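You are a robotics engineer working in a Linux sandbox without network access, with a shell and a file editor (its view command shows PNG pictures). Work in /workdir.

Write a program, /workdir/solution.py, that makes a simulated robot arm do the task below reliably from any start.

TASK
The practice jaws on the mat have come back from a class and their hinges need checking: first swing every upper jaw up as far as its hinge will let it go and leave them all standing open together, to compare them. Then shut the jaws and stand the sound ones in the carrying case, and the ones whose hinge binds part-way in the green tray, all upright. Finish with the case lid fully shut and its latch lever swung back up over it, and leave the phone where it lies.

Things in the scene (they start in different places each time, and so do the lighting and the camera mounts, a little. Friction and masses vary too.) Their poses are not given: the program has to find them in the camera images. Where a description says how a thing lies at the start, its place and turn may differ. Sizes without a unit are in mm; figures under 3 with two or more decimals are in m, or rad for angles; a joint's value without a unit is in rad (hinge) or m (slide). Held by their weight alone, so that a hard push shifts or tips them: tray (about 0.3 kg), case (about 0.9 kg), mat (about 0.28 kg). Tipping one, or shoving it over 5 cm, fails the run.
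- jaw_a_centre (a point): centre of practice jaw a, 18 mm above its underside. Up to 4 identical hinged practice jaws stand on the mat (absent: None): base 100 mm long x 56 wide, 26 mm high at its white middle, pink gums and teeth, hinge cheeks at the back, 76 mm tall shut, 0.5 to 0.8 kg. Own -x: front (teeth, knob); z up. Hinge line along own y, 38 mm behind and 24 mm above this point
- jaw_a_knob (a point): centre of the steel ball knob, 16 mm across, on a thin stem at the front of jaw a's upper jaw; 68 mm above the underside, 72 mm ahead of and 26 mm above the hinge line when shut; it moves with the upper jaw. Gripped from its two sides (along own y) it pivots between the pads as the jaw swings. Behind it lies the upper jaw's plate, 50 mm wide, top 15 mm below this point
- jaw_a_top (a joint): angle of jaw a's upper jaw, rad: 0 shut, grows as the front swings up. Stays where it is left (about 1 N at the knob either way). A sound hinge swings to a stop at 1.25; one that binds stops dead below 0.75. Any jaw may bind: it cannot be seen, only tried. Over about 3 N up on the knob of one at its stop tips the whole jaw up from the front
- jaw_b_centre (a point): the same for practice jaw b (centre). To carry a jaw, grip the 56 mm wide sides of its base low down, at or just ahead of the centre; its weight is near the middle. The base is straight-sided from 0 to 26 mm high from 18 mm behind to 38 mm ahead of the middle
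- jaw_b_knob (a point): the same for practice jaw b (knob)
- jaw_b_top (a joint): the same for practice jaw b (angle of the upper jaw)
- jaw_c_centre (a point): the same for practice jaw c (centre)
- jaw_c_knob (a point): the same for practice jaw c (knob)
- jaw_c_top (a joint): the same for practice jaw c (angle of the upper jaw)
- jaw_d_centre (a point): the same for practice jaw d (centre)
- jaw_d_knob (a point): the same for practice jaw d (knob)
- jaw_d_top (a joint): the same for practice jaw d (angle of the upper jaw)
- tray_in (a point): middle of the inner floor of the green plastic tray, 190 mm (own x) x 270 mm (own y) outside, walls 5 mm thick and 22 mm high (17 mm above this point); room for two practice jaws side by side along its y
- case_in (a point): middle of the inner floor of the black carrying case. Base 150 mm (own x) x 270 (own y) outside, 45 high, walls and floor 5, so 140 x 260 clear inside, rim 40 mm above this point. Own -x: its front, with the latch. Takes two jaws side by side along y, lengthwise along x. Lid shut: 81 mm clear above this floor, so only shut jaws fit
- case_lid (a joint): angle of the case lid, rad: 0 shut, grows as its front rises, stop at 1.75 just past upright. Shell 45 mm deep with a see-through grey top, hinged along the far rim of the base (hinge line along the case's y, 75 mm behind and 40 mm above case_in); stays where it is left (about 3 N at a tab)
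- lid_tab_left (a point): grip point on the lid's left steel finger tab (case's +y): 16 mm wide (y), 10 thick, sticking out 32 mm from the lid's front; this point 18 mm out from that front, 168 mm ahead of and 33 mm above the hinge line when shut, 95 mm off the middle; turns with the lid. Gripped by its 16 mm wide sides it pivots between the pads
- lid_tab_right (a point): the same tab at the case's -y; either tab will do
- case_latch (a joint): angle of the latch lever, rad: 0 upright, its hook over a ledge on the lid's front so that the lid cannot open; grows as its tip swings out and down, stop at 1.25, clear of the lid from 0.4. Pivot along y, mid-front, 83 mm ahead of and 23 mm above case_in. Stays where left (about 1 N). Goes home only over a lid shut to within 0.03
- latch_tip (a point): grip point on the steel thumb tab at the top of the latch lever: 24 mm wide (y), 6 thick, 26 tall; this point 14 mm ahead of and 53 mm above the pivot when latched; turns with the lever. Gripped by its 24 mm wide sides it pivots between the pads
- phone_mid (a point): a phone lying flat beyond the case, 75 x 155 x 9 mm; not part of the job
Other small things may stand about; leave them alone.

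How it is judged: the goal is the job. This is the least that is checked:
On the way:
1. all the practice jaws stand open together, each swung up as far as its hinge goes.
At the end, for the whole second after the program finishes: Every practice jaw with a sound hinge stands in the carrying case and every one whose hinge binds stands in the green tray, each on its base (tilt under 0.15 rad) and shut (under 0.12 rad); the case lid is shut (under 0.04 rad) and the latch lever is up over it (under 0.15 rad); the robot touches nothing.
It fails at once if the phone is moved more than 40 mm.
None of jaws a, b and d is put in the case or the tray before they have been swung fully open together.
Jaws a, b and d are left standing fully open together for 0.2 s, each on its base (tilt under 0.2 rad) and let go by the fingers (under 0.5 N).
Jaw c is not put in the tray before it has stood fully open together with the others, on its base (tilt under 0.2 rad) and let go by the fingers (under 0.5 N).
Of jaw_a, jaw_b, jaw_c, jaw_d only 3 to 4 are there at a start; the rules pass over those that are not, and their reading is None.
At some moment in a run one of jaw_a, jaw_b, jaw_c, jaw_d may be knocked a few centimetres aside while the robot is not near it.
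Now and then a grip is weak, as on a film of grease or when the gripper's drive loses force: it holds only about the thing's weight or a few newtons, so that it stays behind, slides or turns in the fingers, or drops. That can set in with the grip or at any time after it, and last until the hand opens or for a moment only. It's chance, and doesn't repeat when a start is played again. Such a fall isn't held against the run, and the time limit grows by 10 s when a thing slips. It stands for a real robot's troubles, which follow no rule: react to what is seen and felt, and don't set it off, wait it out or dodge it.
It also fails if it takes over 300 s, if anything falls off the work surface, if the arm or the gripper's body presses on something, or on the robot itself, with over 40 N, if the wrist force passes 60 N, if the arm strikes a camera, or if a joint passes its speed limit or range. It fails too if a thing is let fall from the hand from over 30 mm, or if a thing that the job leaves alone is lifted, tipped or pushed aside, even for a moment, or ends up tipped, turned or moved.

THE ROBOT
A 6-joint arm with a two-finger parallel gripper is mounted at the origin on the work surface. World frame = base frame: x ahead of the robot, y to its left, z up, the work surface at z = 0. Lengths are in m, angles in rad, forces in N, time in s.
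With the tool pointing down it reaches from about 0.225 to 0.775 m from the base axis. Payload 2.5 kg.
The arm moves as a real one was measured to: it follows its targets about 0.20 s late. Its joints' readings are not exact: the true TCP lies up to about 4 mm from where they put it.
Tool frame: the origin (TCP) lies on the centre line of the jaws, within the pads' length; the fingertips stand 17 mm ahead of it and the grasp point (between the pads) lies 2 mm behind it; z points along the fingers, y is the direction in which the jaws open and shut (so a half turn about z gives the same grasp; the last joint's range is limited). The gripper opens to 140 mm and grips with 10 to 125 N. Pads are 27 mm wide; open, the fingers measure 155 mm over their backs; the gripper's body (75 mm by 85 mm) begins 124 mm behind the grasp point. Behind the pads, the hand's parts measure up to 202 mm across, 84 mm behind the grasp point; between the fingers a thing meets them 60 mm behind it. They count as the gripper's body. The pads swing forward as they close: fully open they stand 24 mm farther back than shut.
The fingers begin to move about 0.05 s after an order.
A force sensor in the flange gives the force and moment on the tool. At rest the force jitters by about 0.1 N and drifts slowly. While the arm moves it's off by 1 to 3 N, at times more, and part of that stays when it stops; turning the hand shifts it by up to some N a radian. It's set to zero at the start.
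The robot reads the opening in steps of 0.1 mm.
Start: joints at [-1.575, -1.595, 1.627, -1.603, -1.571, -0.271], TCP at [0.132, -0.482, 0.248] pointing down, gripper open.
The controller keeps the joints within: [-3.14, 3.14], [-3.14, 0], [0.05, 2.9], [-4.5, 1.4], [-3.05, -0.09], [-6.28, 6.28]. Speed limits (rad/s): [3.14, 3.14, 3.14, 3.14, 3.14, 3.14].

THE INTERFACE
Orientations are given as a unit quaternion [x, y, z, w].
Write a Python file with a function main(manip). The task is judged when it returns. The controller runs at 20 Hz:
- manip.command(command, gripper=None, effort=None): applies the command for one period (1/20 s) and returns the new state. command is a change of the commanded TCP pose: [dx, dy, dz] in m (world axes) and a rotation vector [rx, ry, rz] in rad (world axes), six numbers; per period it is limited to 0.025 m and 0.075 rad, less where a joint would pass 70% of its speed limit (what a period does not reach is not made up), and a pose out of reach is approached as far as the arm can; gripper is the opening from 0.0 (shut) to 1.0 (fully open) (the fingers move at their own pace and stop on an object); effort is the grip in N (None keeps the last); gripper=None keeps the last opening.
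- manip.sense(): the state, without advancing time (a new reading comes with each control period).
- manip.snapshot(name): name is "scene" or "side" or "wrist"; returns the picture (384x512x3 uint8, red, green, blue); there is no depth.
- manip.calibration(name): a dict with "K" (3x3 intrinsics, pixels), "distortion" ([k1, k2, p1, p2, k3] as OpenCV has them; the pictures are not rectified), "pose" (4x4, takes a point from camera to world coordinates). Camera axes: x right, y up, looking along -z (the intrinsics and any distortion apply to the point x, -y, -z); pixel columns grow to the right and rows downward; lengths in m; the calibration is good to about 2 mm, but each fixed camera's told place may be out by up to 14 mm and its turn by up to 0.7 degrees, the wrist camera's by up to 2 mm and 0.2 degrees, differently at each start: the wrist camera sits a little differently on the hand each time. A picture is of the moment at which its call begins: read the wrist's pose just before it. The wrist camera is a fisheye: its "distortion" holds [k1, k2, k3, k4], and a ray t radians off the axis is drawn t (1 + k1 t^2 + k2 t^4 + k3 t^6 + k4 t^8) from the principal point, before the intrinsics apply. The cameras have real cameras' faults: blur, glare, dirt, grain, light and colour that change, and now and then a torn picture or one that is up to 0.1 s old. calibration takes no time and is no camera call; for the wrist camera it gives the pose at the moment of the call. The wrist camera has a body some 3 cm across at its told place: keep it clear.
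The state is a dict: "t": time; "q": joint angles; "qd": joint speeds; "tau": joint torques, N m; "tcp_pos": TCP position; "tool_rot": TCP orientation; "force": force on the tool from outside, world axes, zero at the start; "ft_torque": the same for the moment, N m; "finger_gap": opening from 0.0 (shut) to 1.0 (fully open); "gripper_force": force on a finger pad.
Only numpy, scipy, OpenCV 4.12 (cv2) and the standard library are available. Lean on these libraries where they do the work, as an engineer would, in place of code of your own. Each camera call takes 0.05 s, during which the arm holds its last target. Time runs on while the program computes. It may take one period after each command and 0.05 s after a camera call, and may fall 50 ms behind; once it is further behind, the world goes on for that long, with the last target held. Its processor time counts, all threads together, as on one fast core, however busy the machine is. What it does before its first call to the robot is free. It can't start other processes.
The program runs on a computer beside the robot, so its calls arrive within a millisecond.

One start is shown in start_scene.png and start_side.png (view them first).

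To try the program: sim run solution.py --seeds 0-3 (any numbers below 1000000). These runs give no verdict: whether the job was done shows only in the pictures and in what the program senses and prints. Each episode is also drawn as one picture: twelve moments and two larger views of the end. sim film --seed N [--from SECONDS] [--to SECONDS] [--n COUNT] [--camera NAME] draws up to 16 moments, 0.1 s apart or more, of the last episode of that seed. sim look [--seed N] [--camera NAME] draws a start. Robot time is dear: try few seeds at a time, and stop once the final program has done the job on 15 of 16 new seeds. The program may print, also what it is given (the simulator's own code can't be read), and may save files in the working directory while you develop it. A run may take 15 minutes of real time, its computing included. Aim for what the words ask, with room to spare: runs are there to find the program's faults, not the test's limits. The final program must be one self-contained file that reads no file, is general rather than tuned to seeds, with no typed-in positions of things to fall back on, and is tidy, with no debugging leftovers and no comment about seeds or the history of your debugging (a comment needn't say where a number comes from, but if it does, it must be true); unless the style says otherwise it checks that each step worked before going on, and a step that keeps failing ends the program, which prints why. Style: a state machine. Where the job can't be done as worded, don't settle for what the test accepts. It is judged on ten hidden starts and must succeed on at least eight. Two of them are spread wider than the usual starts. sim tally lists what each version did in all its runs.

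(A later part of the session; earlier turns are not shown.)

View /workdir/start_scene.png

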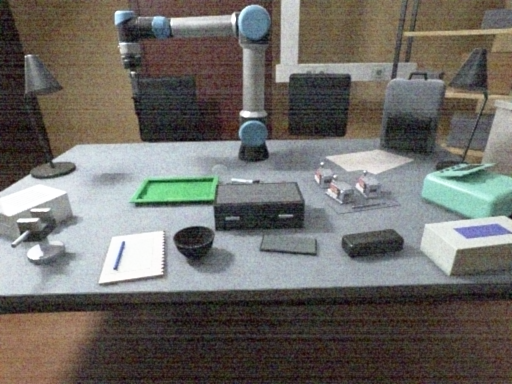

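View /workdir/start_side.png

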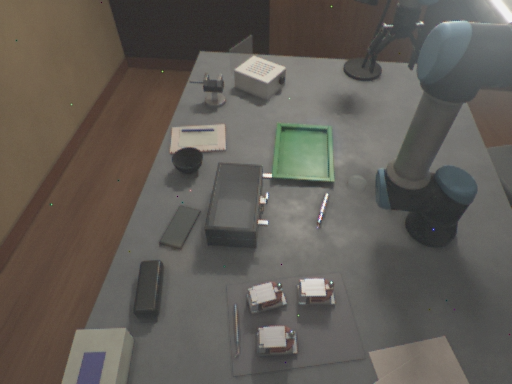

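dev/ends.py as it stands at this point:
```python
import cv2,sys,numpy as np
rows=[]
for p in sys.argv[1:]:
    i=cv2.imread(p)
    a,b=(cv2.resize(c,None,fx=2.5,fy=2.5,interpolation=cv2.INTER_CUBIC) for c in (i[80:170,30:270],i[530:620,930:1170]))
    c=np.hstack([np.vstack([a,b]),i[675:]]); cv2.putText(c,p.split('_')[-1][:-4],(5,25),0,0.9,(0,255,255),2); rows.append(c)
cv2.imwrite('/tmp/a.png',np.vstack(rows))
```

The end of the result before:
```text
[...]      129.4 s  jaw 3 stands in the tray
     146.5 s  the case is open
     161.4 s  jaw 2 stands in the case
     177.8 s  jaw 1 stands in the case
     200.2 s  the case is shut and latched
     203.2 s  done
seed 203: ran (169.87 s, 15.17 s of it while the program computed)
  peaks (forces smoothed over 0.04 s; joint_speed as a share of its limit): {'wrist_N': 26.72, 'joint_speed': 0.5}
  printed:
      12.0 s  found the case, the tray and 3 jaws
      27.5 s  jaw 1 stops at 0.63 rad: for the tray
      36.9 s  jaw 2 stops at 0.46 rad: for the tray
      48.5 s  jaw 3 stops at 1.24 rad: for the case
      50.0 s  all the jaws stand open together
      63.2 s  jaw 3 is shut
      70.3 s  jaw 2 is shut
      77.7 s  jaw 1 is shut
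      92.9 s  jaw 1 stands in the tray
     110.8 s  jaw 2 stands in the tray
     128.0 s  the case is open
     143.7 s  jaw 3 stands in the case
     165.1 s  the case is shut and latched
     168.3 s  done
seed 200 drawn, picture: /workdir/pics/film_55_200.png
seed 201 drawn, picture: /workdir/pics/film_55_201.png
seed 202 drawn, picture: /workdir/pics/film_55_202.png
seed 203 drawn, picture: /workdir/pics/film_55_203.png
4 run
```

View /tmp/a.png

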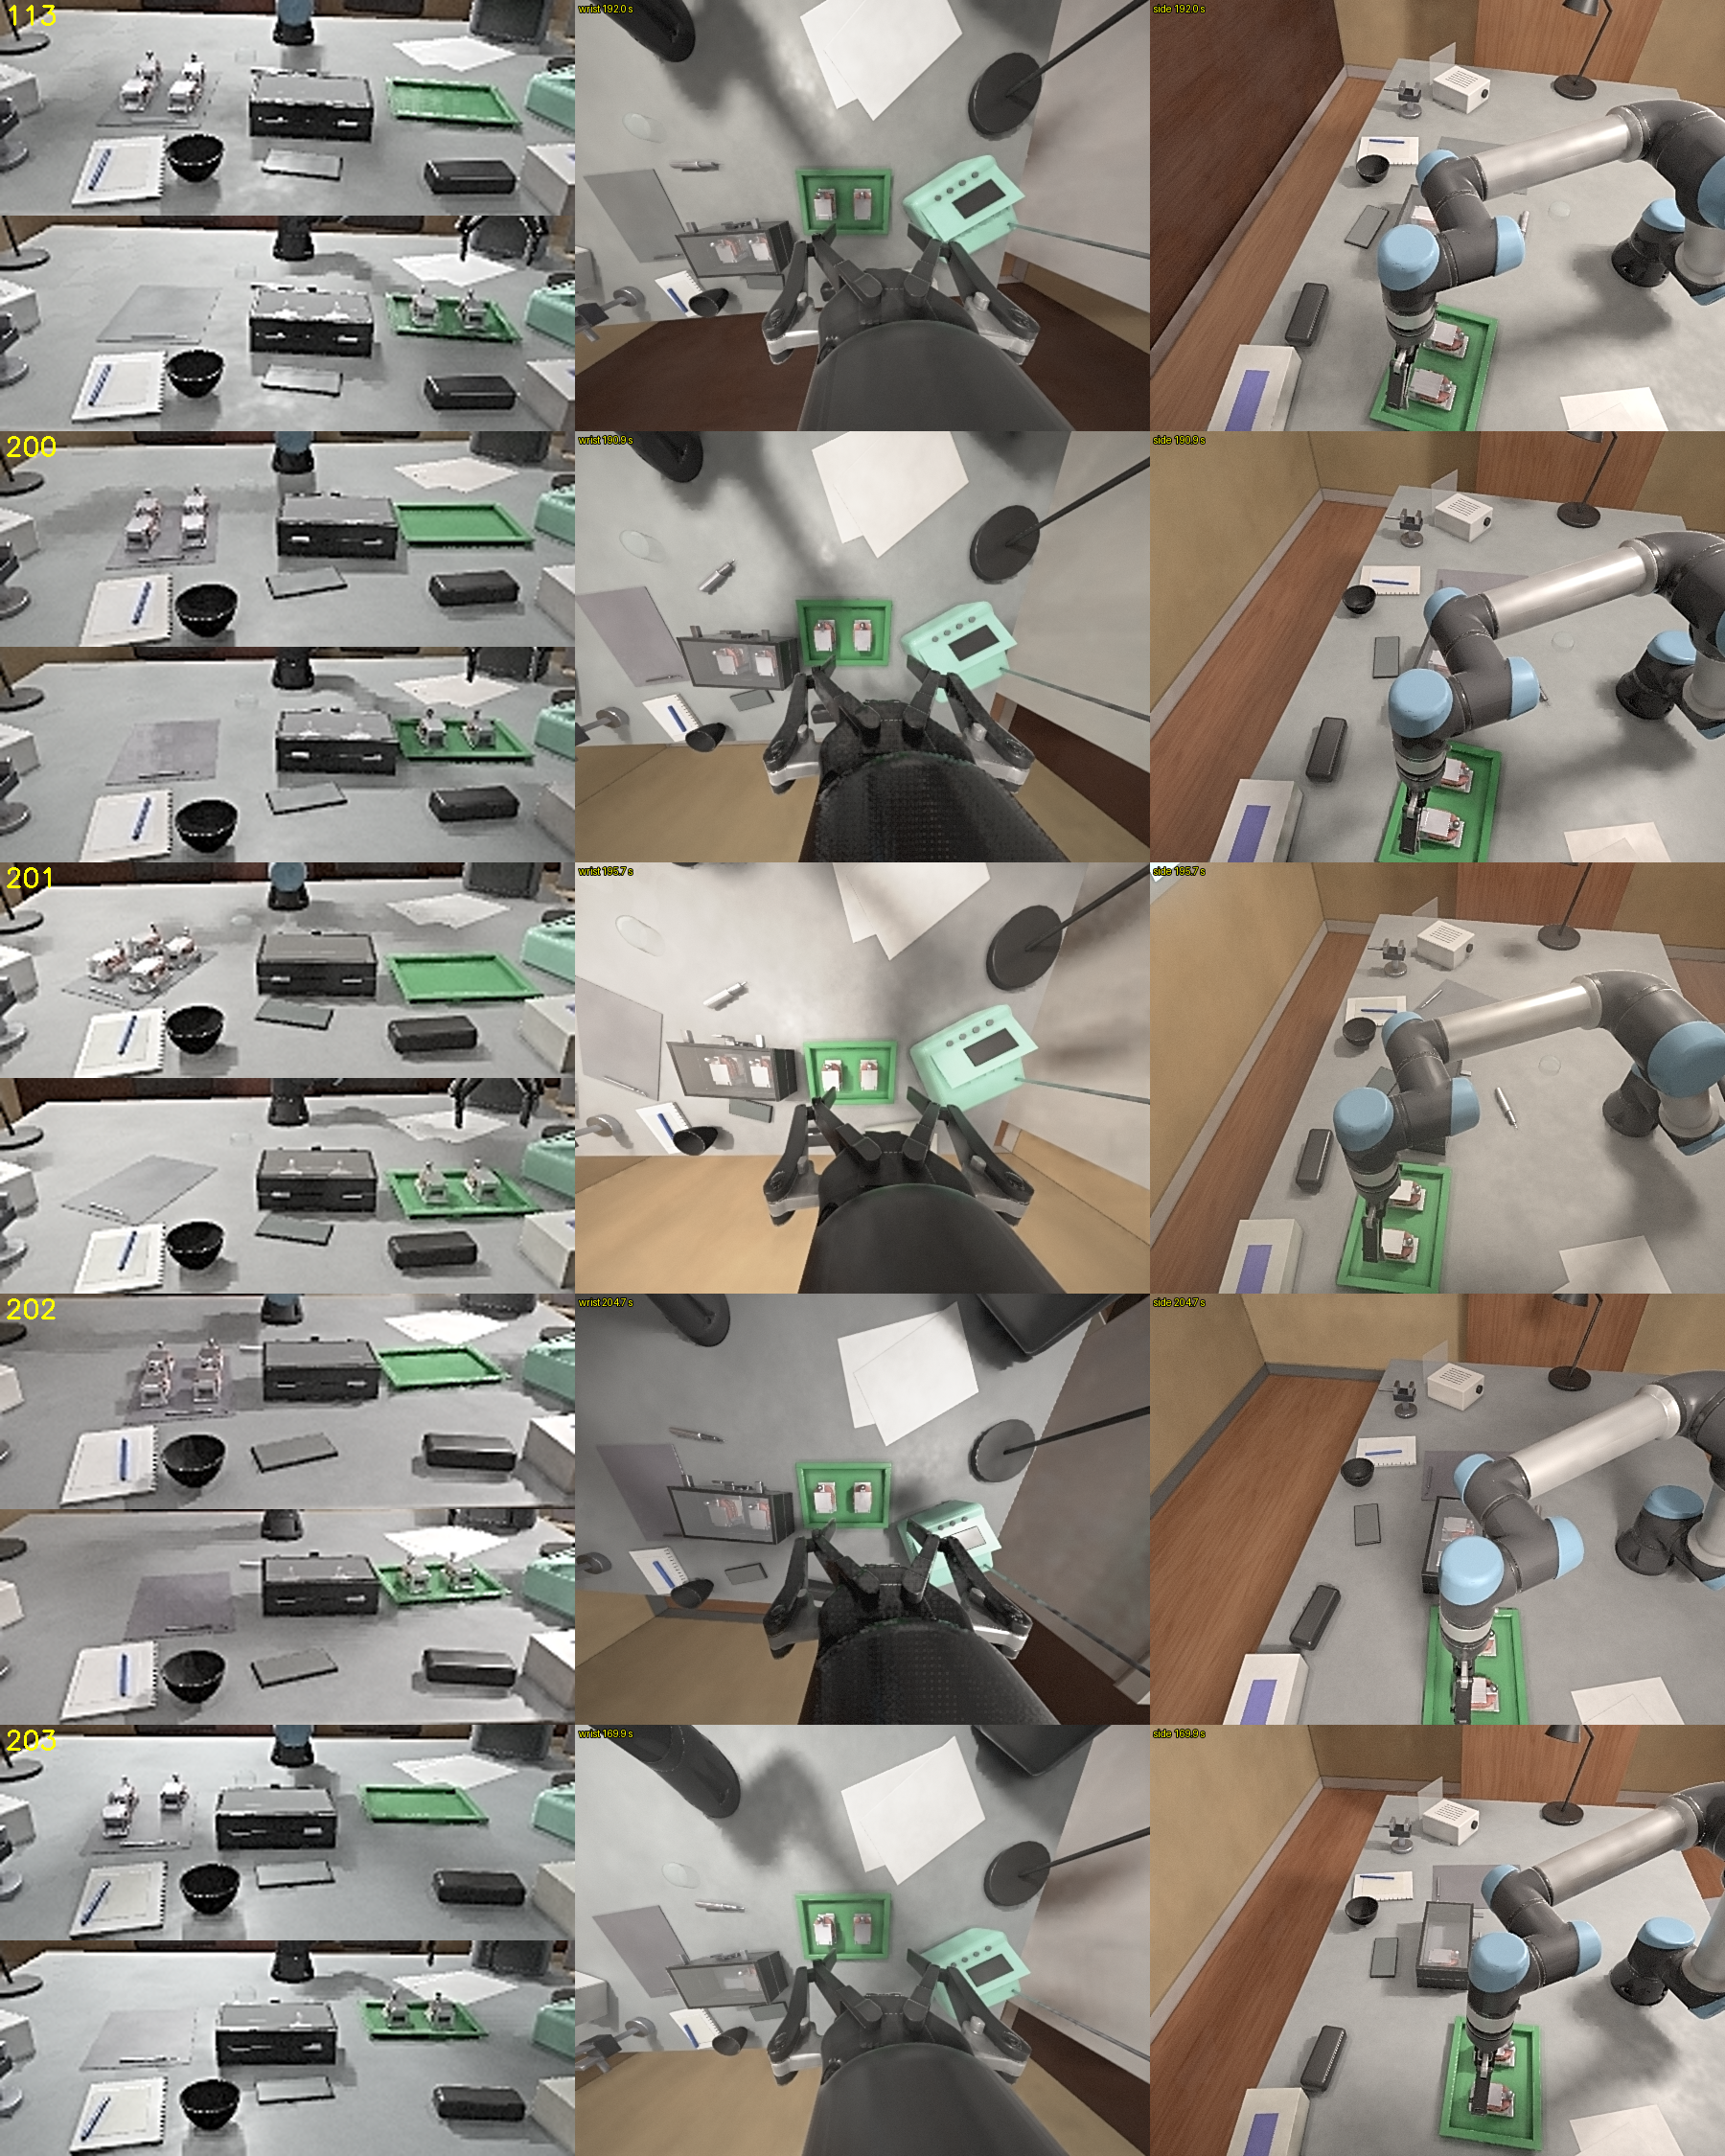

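```bash
cd /workdir && sim run solution.py --seeds 204-207 | grep -v -e "is shut$" -e "stands in" -e printed; python dev/ends.py pics/film_*_20[4-7].png
```

View /tmp/a.png

```text
seed 204: ran (205.24 s, 7.89 s of it while the program computed)
  peaks (forces smoothed over 0.04 s; joint_speed as a share of its limit): {'wrist_N': 28.03, 'joint_speed': 0.5}
      12.5 s  found the case, the tray and 4 jaws
      22.8 s  jaw 1 stops at 0.42 rad: for the tray
      33.4 s  jaw 2 stops at 1.25 rad: for the case
      43.2 s  jaw 3 stops at 0.60 rad: for the tray
      53.6 s  jaw 4 stops at 1.25 rad: for the case
      57.5 s  jaw 2 has been disturbed
      64.5 s  jaw 2 stops at 1.24 rad: for the case
      65.8 s  all the jaws stand open together
     147.4 s  the case is open
     200.5 s  the case is shut and latched
     203.7 s  done
seed 205: ran (194.4 s, 7.1 s of it while the program computed)
  peaks (forces smoothed over 0.04 s; joint_speed as a share of its limit): {'wrist_N': 23.87, 'joint_speed': 0.5}
      12.2 s  found the case, the tray and 4 jaws
      23.3 s  jaw 1 stops at 1.25 rad: for the case
      32.7 s  jaw 2 stops at 0.44 rad: for the tray
      42.3 s  jaw 3 stops at 0.61 rad: for the tray
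      54.0 s  jaw 4 stops at 1.25 rad: for the case
      55.4 s  all the jaws stand open together
     136.8 s  the case is open
     189.9 s  the case is shut and latched
     192.8 s  done
seed 206: ran (171.84 s, 17.39 s of it while the program computed)
  peaks (forces smoothed over 0.04 s; joint_speed as a share of its limit): {'wrist_N': 23.49, 'joint_speed': 0.5}
      12.6 s  found the case, the tray and 3 jaws
      29.4 s  jaw 1 stops at 1.24 rad: for the case
      39.8 s  jaw 2 stops at 1.24 rad: for the case
      49.3 s  jaw 3 stops at 0.46 rad: for the tray
      50.8 s  all the jaws stand open together
     114.8 s  the case is open
     167.8 s  the case is shut and latched
     170.3 s  done
seed 207: ran (184.65 s, 17.25 s of it while the program computed)
  peaks (forces smoothed over 0.04 s; joint_speed as a share of its limit): {'wrist_N': 23.54, 'joint_speed': 0.5}
      12.1 s  found the case, the tray and 3 jaws
      28.0 s  jaw 1 stops at 1.25 rad: for the case
      37.7 s  jaw 2 stops at 0.43 rad: for the tray
      47.2 s  jaw 3 stops at 0.61 rad: for the tray
      48.7 s  all the jaws stand open together
     126.9 s  the case is open
     134.1 s  fetch: jaw 1 did not come up squarely with the hand
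     179.8 s  the case is shut and latched
     183.1 s  done
seed 204 drawn, picture: /workdir/pics/film_59_204.png
seed 205 drawn, picture: /workdir/pics/film_59_205.png
seed 206 drawn, picture: /workdir/pics/film_59_206.png
seed 207 drawn, picture: /workdir/pics/film_59_207.png
4 run
```

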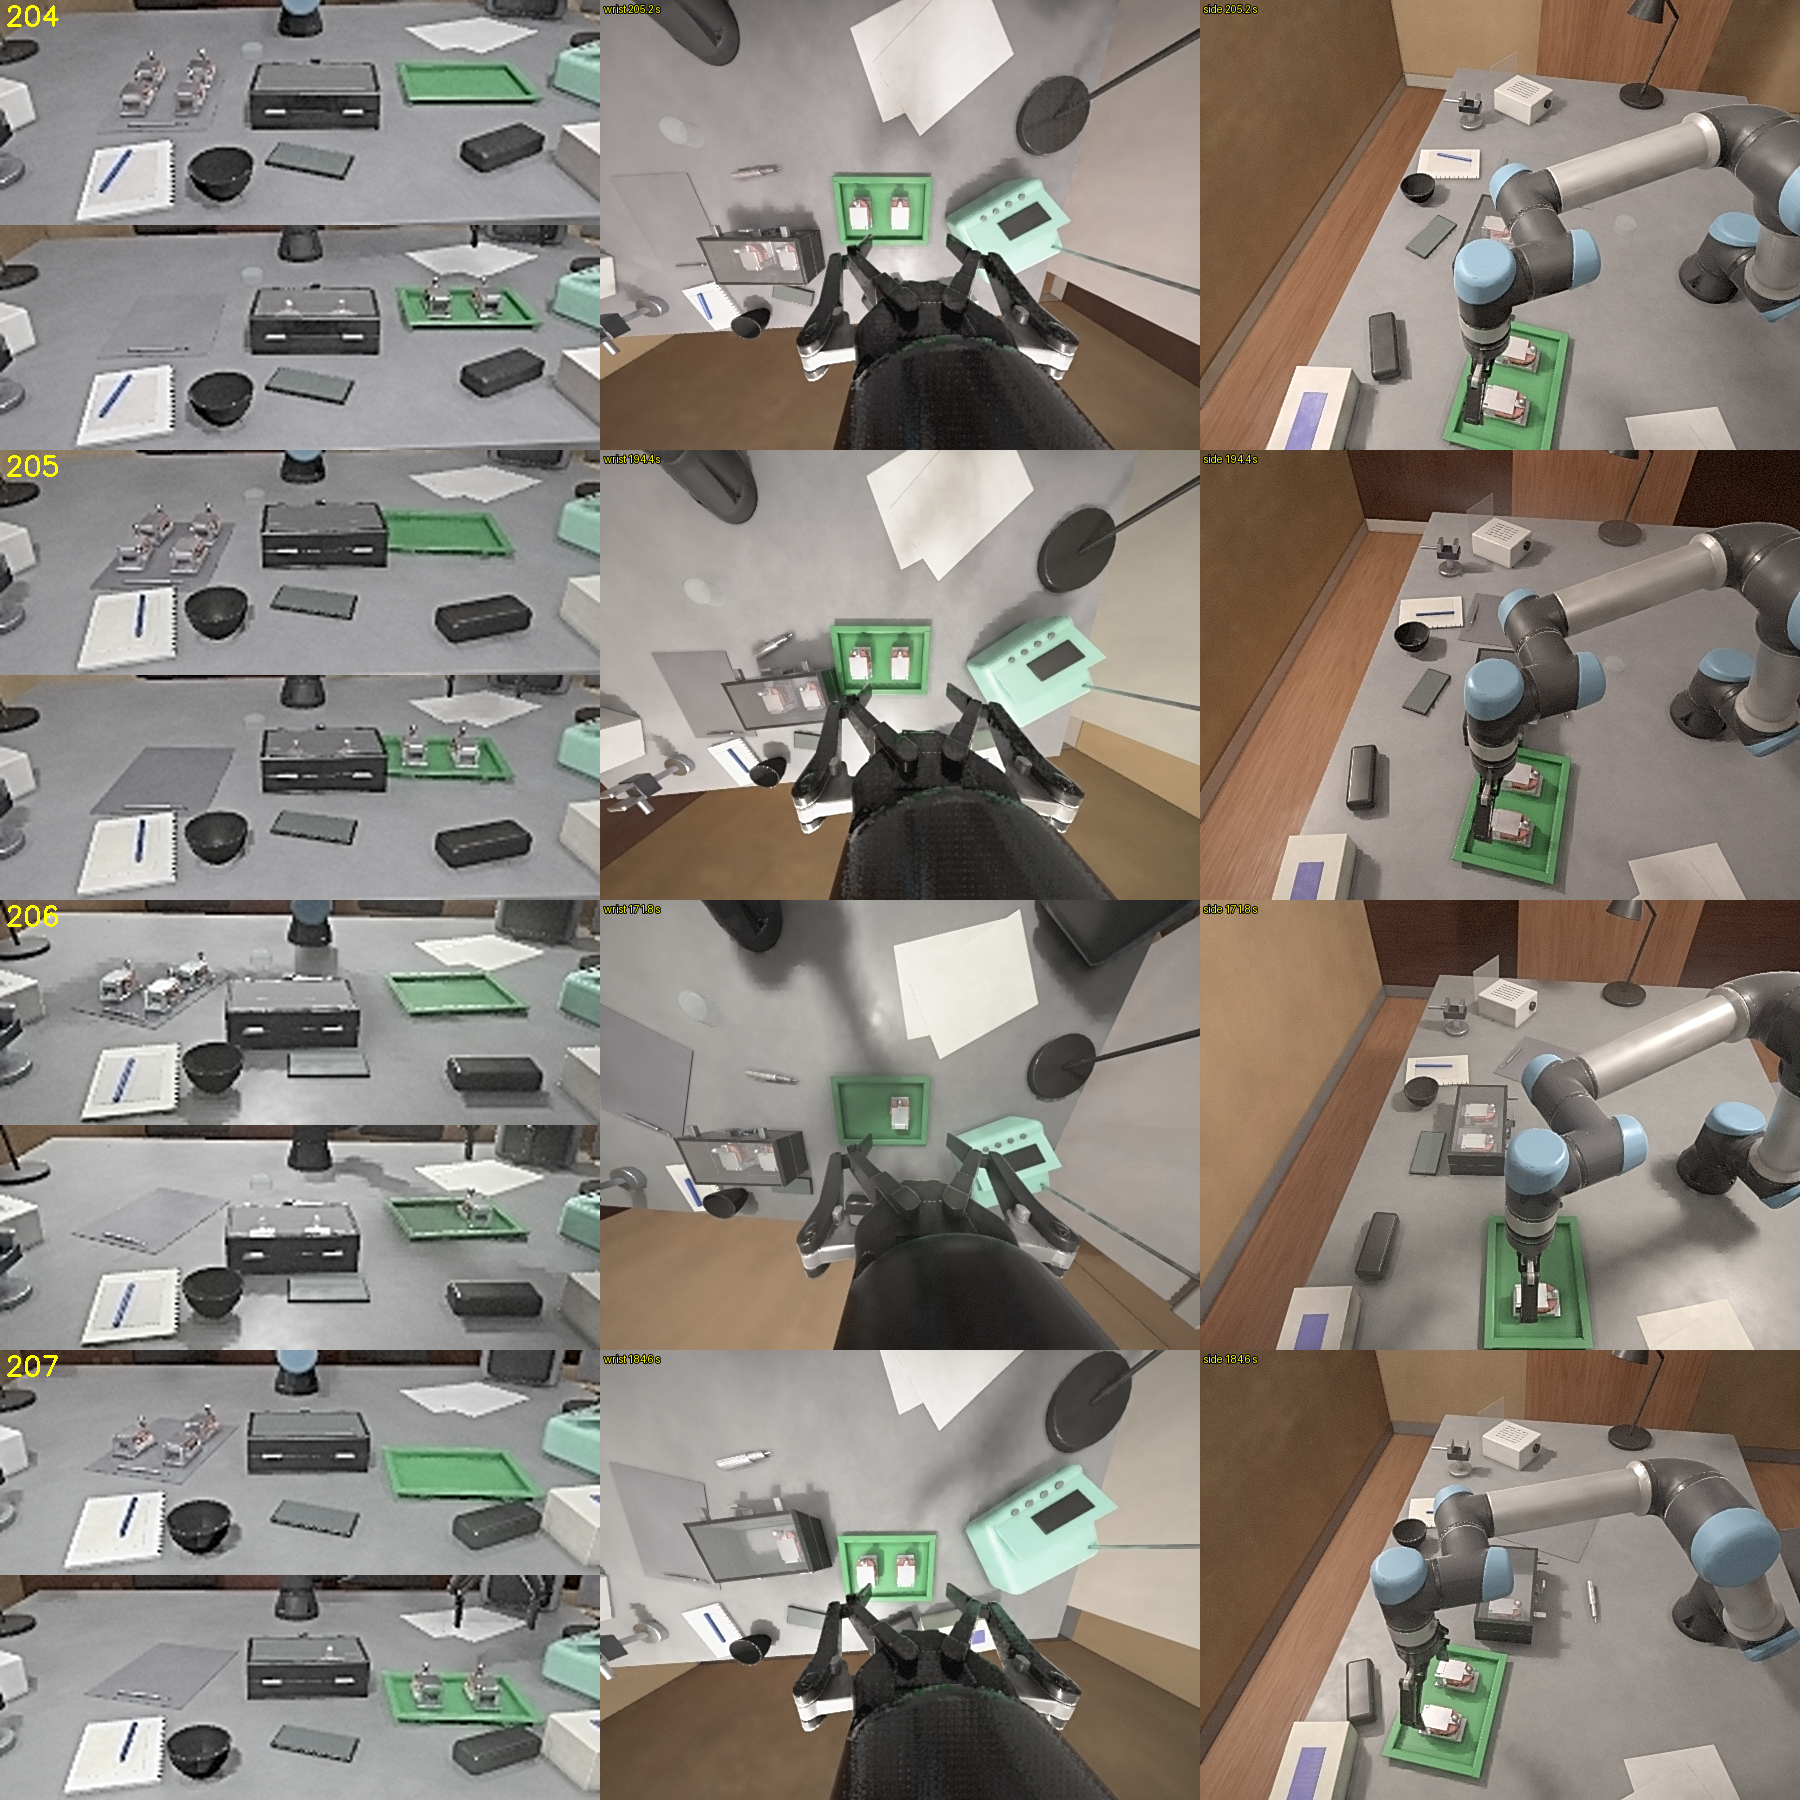

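```bash
cd /workdir && sim run solution.py --seeds 208-211 | grep -v -e "is shut$" -e "stands in" -e printed; python dev/ends.py pics/film_*_20[89].png pics/film_*_21[01].png
```

View /tmp/a.png

```text
seed 208: ran (201.85 s, 7.3 s of it while the program computed)
  peaks (forces smoothed over 0.04 s; joint_speed as a share of its limit): {'wrist_N': 25.68, 'joint_speed': 0.5}
      12.6 s  found the case, the tray and 4 jaws
      23.5 s  jaw 1 stops at 1.25 rad: for the case
      33.1 s  jaw 2 stops at 0.65 rad: for the tray
      42.7 s  jaw 3 stops at 0.46 rad: for the tray
      53.0 s  jaw 4 stops at 1.25 rad: for the case
      56.9 s  jaw 1 has been disturbed
      63.9 s  jaw 1 stops at 1.25 rad: for the case
      65.2 s  all the jaws stand open together
     145.9 s  the case is open
     197.3 s  the case is shut and latched
     200.3 s  done
seed 209: ran (188.05 s, 6.05 s of it while the program computed)
  peaks (forces smoothed over 0.04 s; joint_speed as a share of its limit): {'wrist_N': 21.43, 'joint_speed': 0.5}
      10.2 s  found the case, the tray and 4 jaws
      20.2 s  jaw 1 stops at 0.41 rad: for the tray
      31.0 s  jaw 2 stops at 1.25 rad: for the case
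      41.5 s  jaw 3 stops at 1.25 rad: for the case
      51.0 s  jaw 4 stops at 0.61 rad: for the tray
      52.4 s  all the jaws stand open together
     133.4 s  the case is open
     183.6 s  the case is shut and latched
     186.5 s  done
seed 210: ran (202.03 s, 7.48 s of it while the program computed)
  peaks (forces smoothed over 0.04 s; joint_speed as a share of its limit): {'wrist_N': 30.12, 'joint_speed': 0.5}
      10.1 s  found the case, the tray and 4 jaws
      20.6 s  jaw 1 stops at 0.62 rad: for the tray
      31.2 s  jaw 2 stops at 1.25 rad: for the case
      40.7 s  jaw 3 stops at 0.40 rad: for the tray
      51.0 s  jaw 4 stops at 1.24 rad: for the case
      54.9 s  jaw 1 has been disturbed
      63.6 s  jaw 1 stops at 0.62 rad: for the tray
      65.0 s  all the jaws stand open together
     145.9 s  the case is open
     197.6 s  the case is shut and latched
     200.5 s  done
seed 211: ran (201.54 s, 7.34 s of it while the program computed)
  peaks (forces smoothed over 0.04 s; joint_speed as a share of its limit): {'wrist_N': 26.3, 'joint_speed': 0.5}
      12.5 s  found the case, the tray and 4 jaws
      22.8 s  jaw 1 stops at 0.63 rad: for the tray
      33.1 s  jaw 2 stops at 1.25 rad: for the case
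      43.4 s  jaw 3 stops at 1.24 rad: for the case
      53.1 s  jaw 4 stops at 0.47 rad: for the tray
      57.0 s  jaw 2 has been disturbed
      63.8 s  jaw 2 stops at 1.24 rad: for the case
      65.1 s  all the jaws stand open together
     144.4 s  the case is open
     197.0 s  the case is shut and latched
     200.0 s  done
seed 208 drawn, picture: /workdir/pics/film_63_208.png
seed 209 drawn, picture: /workdir/pics/film_63_209.png
seed 210 drawn, picture: /workdir/pics/film_63_210.png
seed 211 drawn, picture: /workdir/pics/film_63_211.png
4 run
```

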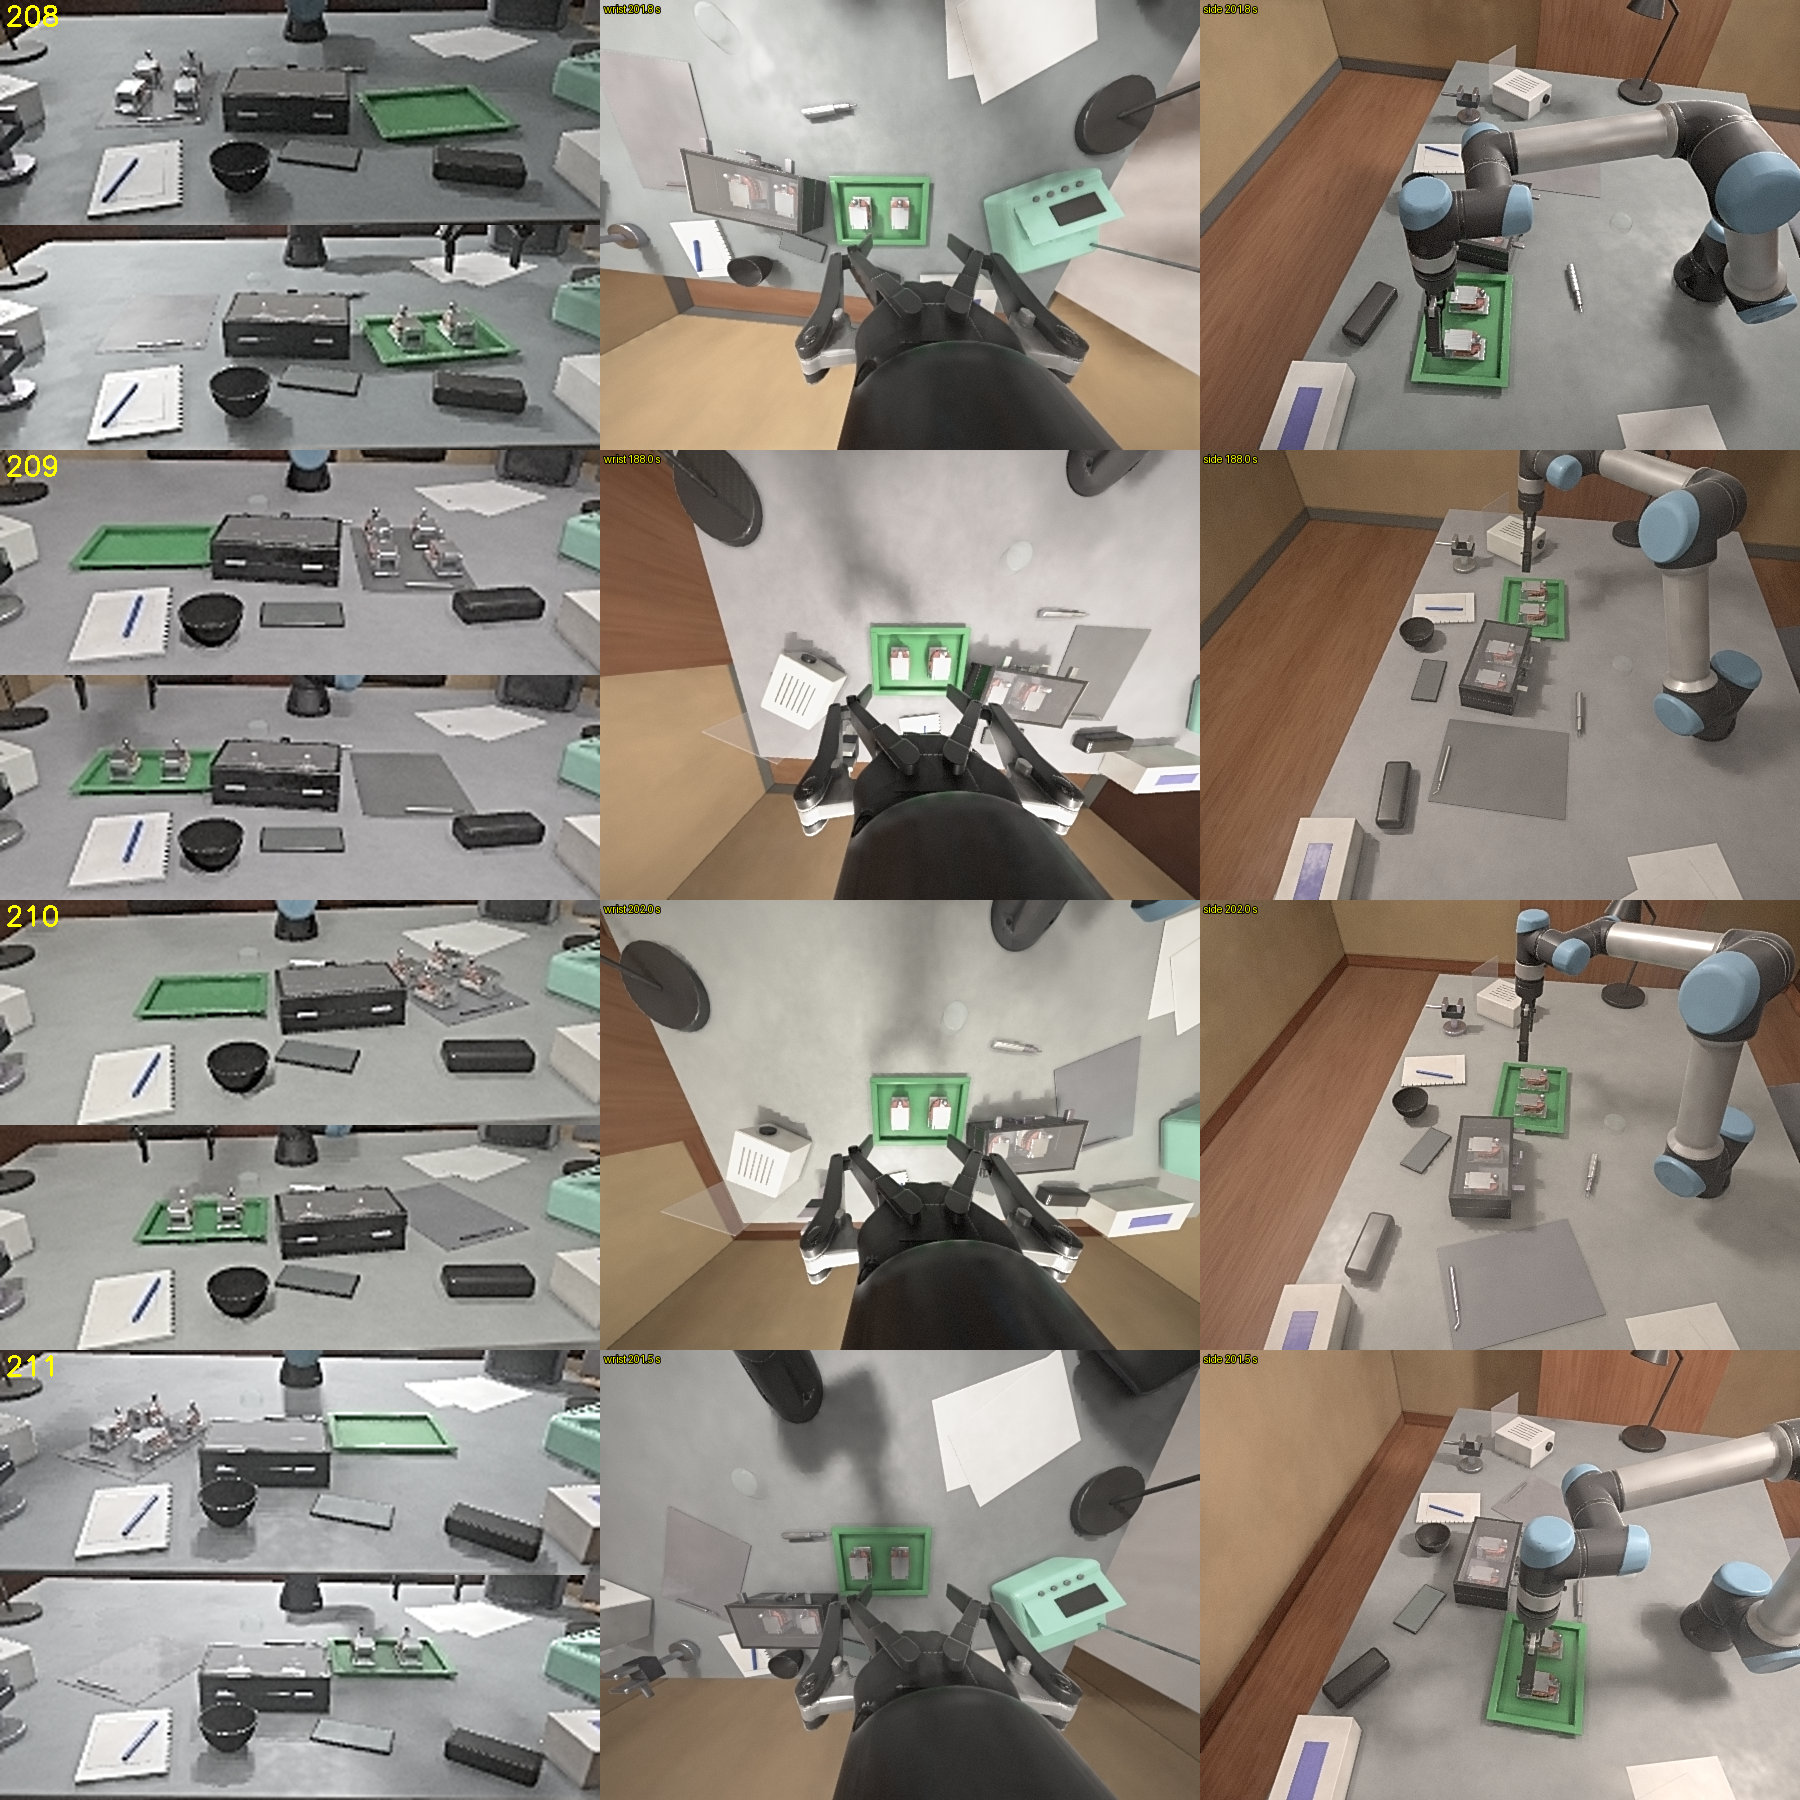

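```bash
cd /workdir && sim run solution.py --seeds 212-215 | grep -v -e "is shut$" -e "stands in" -e printed; python dev/ends.py pics/film_*_21[2-5].png; rm -rf __pycache__; md5sum solution.py; sim tally | tail -12; grep -n -i -E "seed|debug|open\(|import os" solution.py
```

View /tmp/a.png

```text
seed 212: ran (167.92 s, 14.77 s of it while the program computed)
  peaks (forces smoothed over 0.04 s; joint_speed as a share of its limit): {'wrist_N': 25.25, 'joint_speed': 0.5}
       9.9 s  found the case, the tray and 3 jaws
      24.8 s  jaw 1 stops at 0.63 rad: for the tray
      35.4 s  jaw 2 stops at 1.24 rad: for the case
      45.6 s  jaw 3 stops at 1.24 rad: for the case
      47.1 s  all the jaws stand open together
     109.1 s  the case is open
     164.3 s  the case is shut and latched
     166.4 s  done
seed 213: ran (191.23 s, 5.98 s of it while the program computed)
  peaks (forces smoothed over 0.04 s; joint_speed as a share of its limit): {'wrist_N': 24.72, 'joint_speed': 0.5}
      10.8 s  found the case, the tray and 4 jaws
      21.8 s  jaw 1 stops at 1.25 rad: for the case
      32.3 s  jaw 2 stops at 1.25 rad: for the case
      41.8 s  jaw 3 stops at 0.41 rad: for the tray
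      51.4 s  jaw 4 stops at 0.59 rad: for the tray
      52.8 s  all the jaws stand open together
     134.7 s  the case is open
     186.6 s  the case is shut and latched
     189.7 s  done
seed 214: ran (199.74 s, 39.64 s of it while the program computed)
  peaks (forces smoothed over 0.04 s; joint_speed as a share of its limit): {'wrist_N': 22.06, 'joint_speed': 0.5}
      12.6 s  found the case, the tray and 3 jaws
      27.6 s  jaw 1 stops at 0.43 rad: for the tray
      39.7 s  jaw 2 stops at 1.24 rad: for the case
      49.9 s  jaw 3 stops at 0.62 rad: for the tray
      51.4 s  all the jaws stand open together
     131.4 s  the case is open
     169.9 s  inspect: jaw 2 cannot be made out
     195.1 s  the case is shut and latched
     198.2 s  done
seed 215: ran (170.95 s, 16.85 s of it while the program computed)
  peaks (forces smoothed over 0.04 s; joint_speed as a share of its limit): {'wrist_N': 25.97, 'joint_speed': 0.5}
      12.3 s  found the case, the tray and 3 jaws
      29.2 s  jaw 1 stops at 1.24 rad: for the case
      38.9 s  jaw 2 stops at 0.43 rad: for the tray
      48.6 s  jaw 3 stops at 0.60 rad: for the tray
      50.0 s  all the jaws stand open together
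     129.9 s  the case is open
     166.4 s  the case is shut and latched
     169.4 s  done
seed 212 drawn, picture: /workdir/pics/film_67_212.png
seed 213 drawn, picture: /workdir/pics/film_67_213.png
seed 214 drawn, picture: /workdir/pics/film_67_214.png
seed 215 drawn, picture: /workdir/pics/film_67_215.png
4 run
a37aaac3551d124dae357c951067bd5e  solution.py
version 11, dev/drop2.py: 1 runs, on seeds 22; peak wrist force 64 N, highest fall 43 mm, largest shift of a thing to be left alone 0 mm
version 12, dev/drop1.py: 1 runs, on seeds 1; peak wrist force 40 N, highest fall 78 mm, largest shift of a thing to be left alone 0 mm
version 13, dev/probe3.py: 1 runs, on seeds 1; peak wrist force 8 N, highest fall 0 mm, largest shift of a thing to be left alone 0 mm
version 14, dev/drop2.py: 1 runs, on seeds 22; peak wrist force 19 N, highest fall 51 mm, largest shift of a thing to be left alone 0 mm
version 15, dev/drop1.py: 1 runs, on seeds 1; peak wrist force 37 N, highest fall 79 mm, largest shift of a thing to be left alone 50 mm
version 16, dev/rec.py: 3 runs, on seeds 30-32; peak wrist force 26 N, highest fall 1 mm, largest shift of a thing to be left alone 0 mm
version 17, dev/slip.py: 1 runs, on seeds 13; peak wrist force 24 N, highest fall 1 mm, largest shift of a thing to be left alone 0 mm
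version 18, dev/open.py: 4 runs, on seeds 11,20,30,32; peak wrist force 15 N, highest fall 0 mm, largest shift of a thing to be left alone 0 mm
version 19, solution.py: 16 runs, on seeds 100-115; peak wrist force 30 N, highest fall 45 mm, largest shift of a thing to be left alone 0 mm
version 20, dev/open.py: 1 runs, on seeds 102; peak wrist force 15 N, highest fall 0 mm, largest shift of a thing to be left alone 0 mm
version 21, dev/count.py: 1 runs, on seeds 113; peak wrist force 1 N, highest fall 0 mm, largest shift of a thing to be left alone 0 mm
version 22, solution.py as it stands: 17 runs, on seeds 113,200-215; peak wrist force 30 N, highest fall 1 mm, largest shift of a thing to be left alone 0 mm
```

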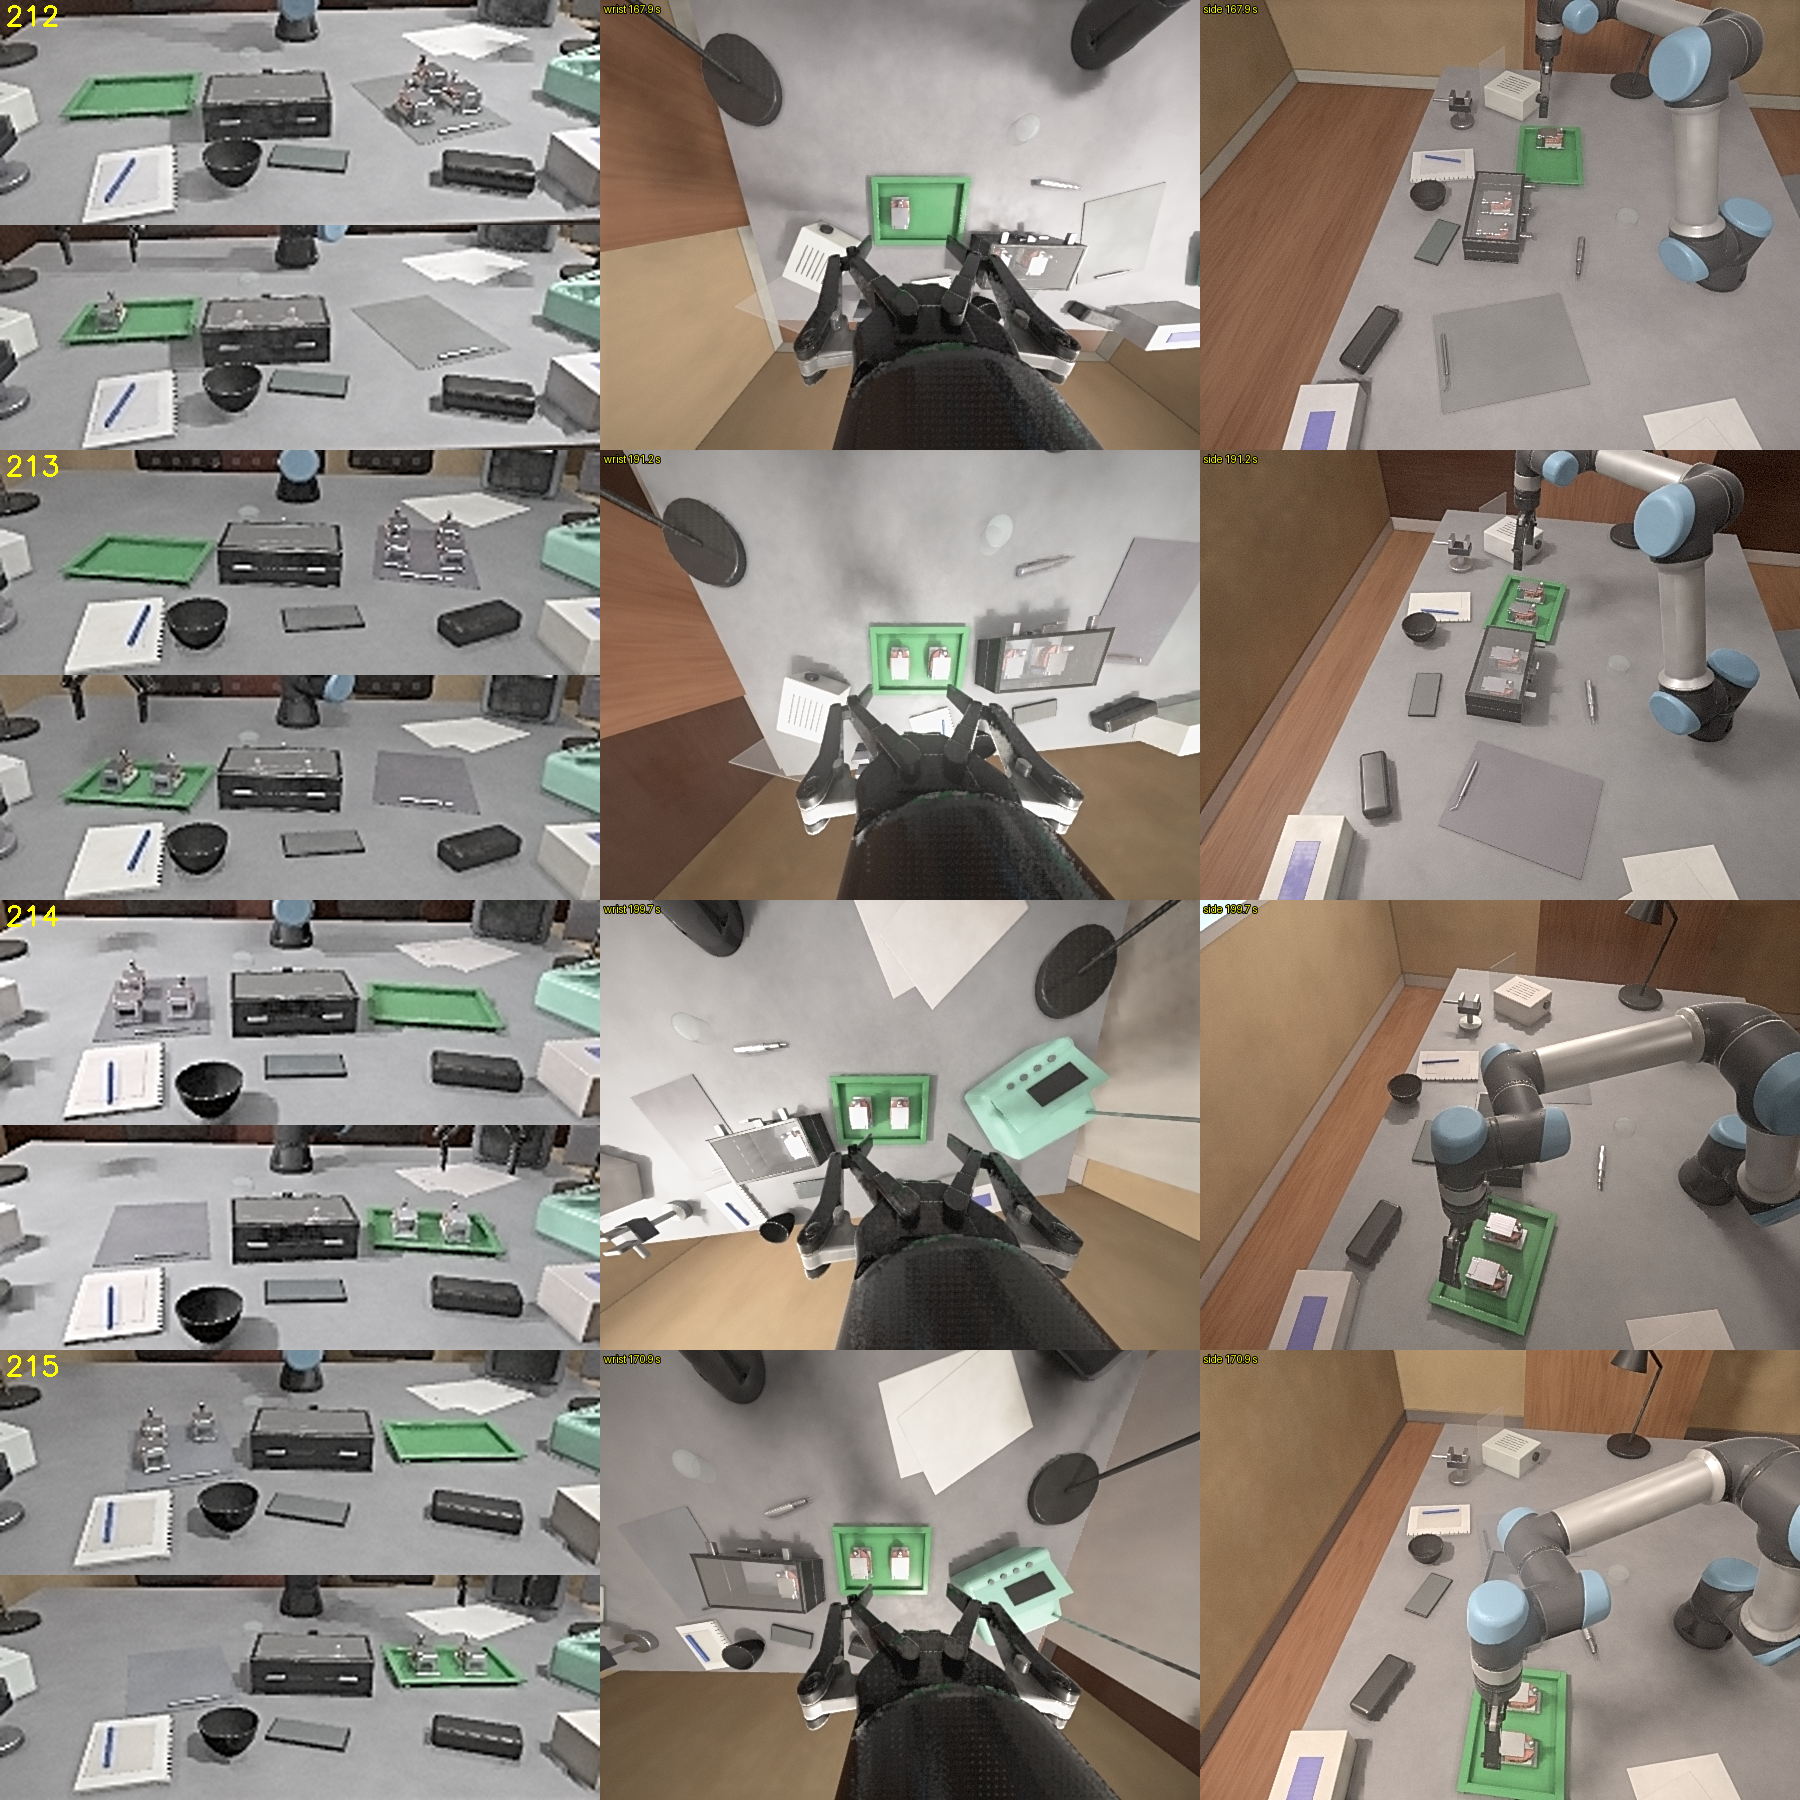

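```bash
cd /workdir && sim tally | head -14; p=$(sim film --seed 214 --from 144 --to 172 --n 8 --camera wrist | awk '{print $2}'); cp $p /tmp/b.png
```

View /tmp/b.png

```text
versions 1-10: 19 runs
version 11, dev/drop2.py: 1 runs, on seeds 22; peak wrist force 64 N, highest fall 43 mm, largest shift of a thing to be left alone 0 mm
version 12, dev/drop1.py: 1 runs, on seeds 1; peak wrist force 40 N, highest fall 78 mm, largest shift of a thing to be left alone 0 mm
version 13, dev/probe3.py: 1 runs, on seeds 1; peak wrist force 8 N, highest fall 0 mm, largest shift of a thing to be left alone 0 mm
version 14, dev/drop2.py: 1 runs, on seeds 22; peak wrist force 19 N, highest fall 51 mm, largest shift of a thing to be left alone 0 mm
version 15, dev/drop1.py: 1 runs, on seeds 1; peak wrist force 37 N, highest fall 79 mm, largest shift of a thing to be left alone 50 mm
version 16, dev/rec.py: 3 runs, on seeds 30-32; peak wrist force 26 N, highest fall 1 mm, largest shift of a thing to be left alone 0 mm
version 17, dev/slip.py: 1 runs, on seeds 13; peak wrist force 24 N, highest fall 1 mm, largest shift of a thing to be left alone 0 mm
version 18, dev/open.py: 4 runs, on seeds 11,20,30,32; peak wrist force 15 N, highest fall 0 mm, largest shift of a thing to be left alone 0 mm
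version 19, solution.py: 16 runs, on seeds 100-115; peak wrist force 30 N, highest fall 45 mm, largest shift of a thing to be left alone 0 mm
version 20, dev/open.py: 1 runs, on seeds 102; peak wrist force 15 N, highest fall 0 mm, largest shift of a thing to be left alone 0 mm
version 21, dev/count.py: 1 runs, on seeds 113; peak wrist force 1 N, highest fall 0 mm, largest shift of a thing to be left alone 0 mm
version 22, solution.py as it stands: 17 runs, on seeds 113,200-215; peak wrist force 30 N, highest fall 1 mm, largest shift of a thing to be left alone 0 mm
```

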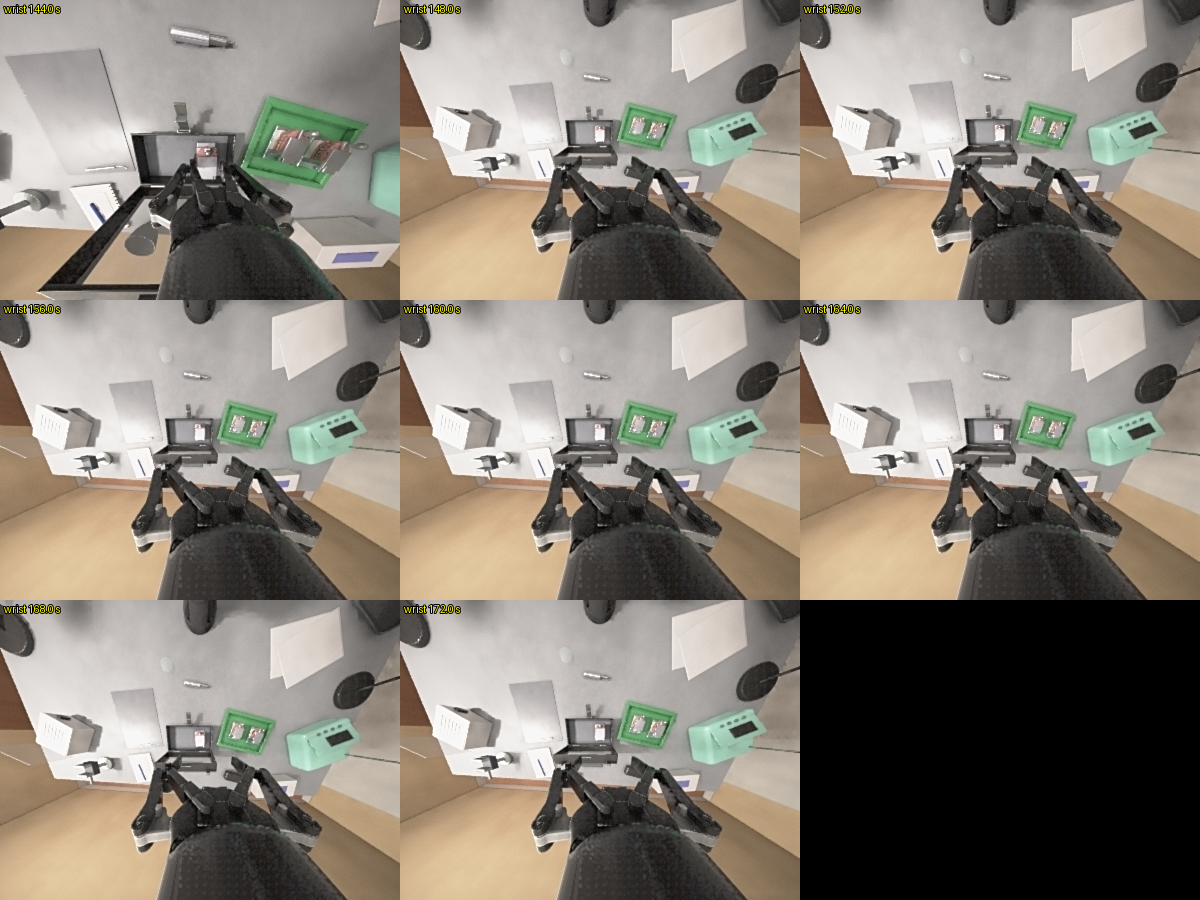

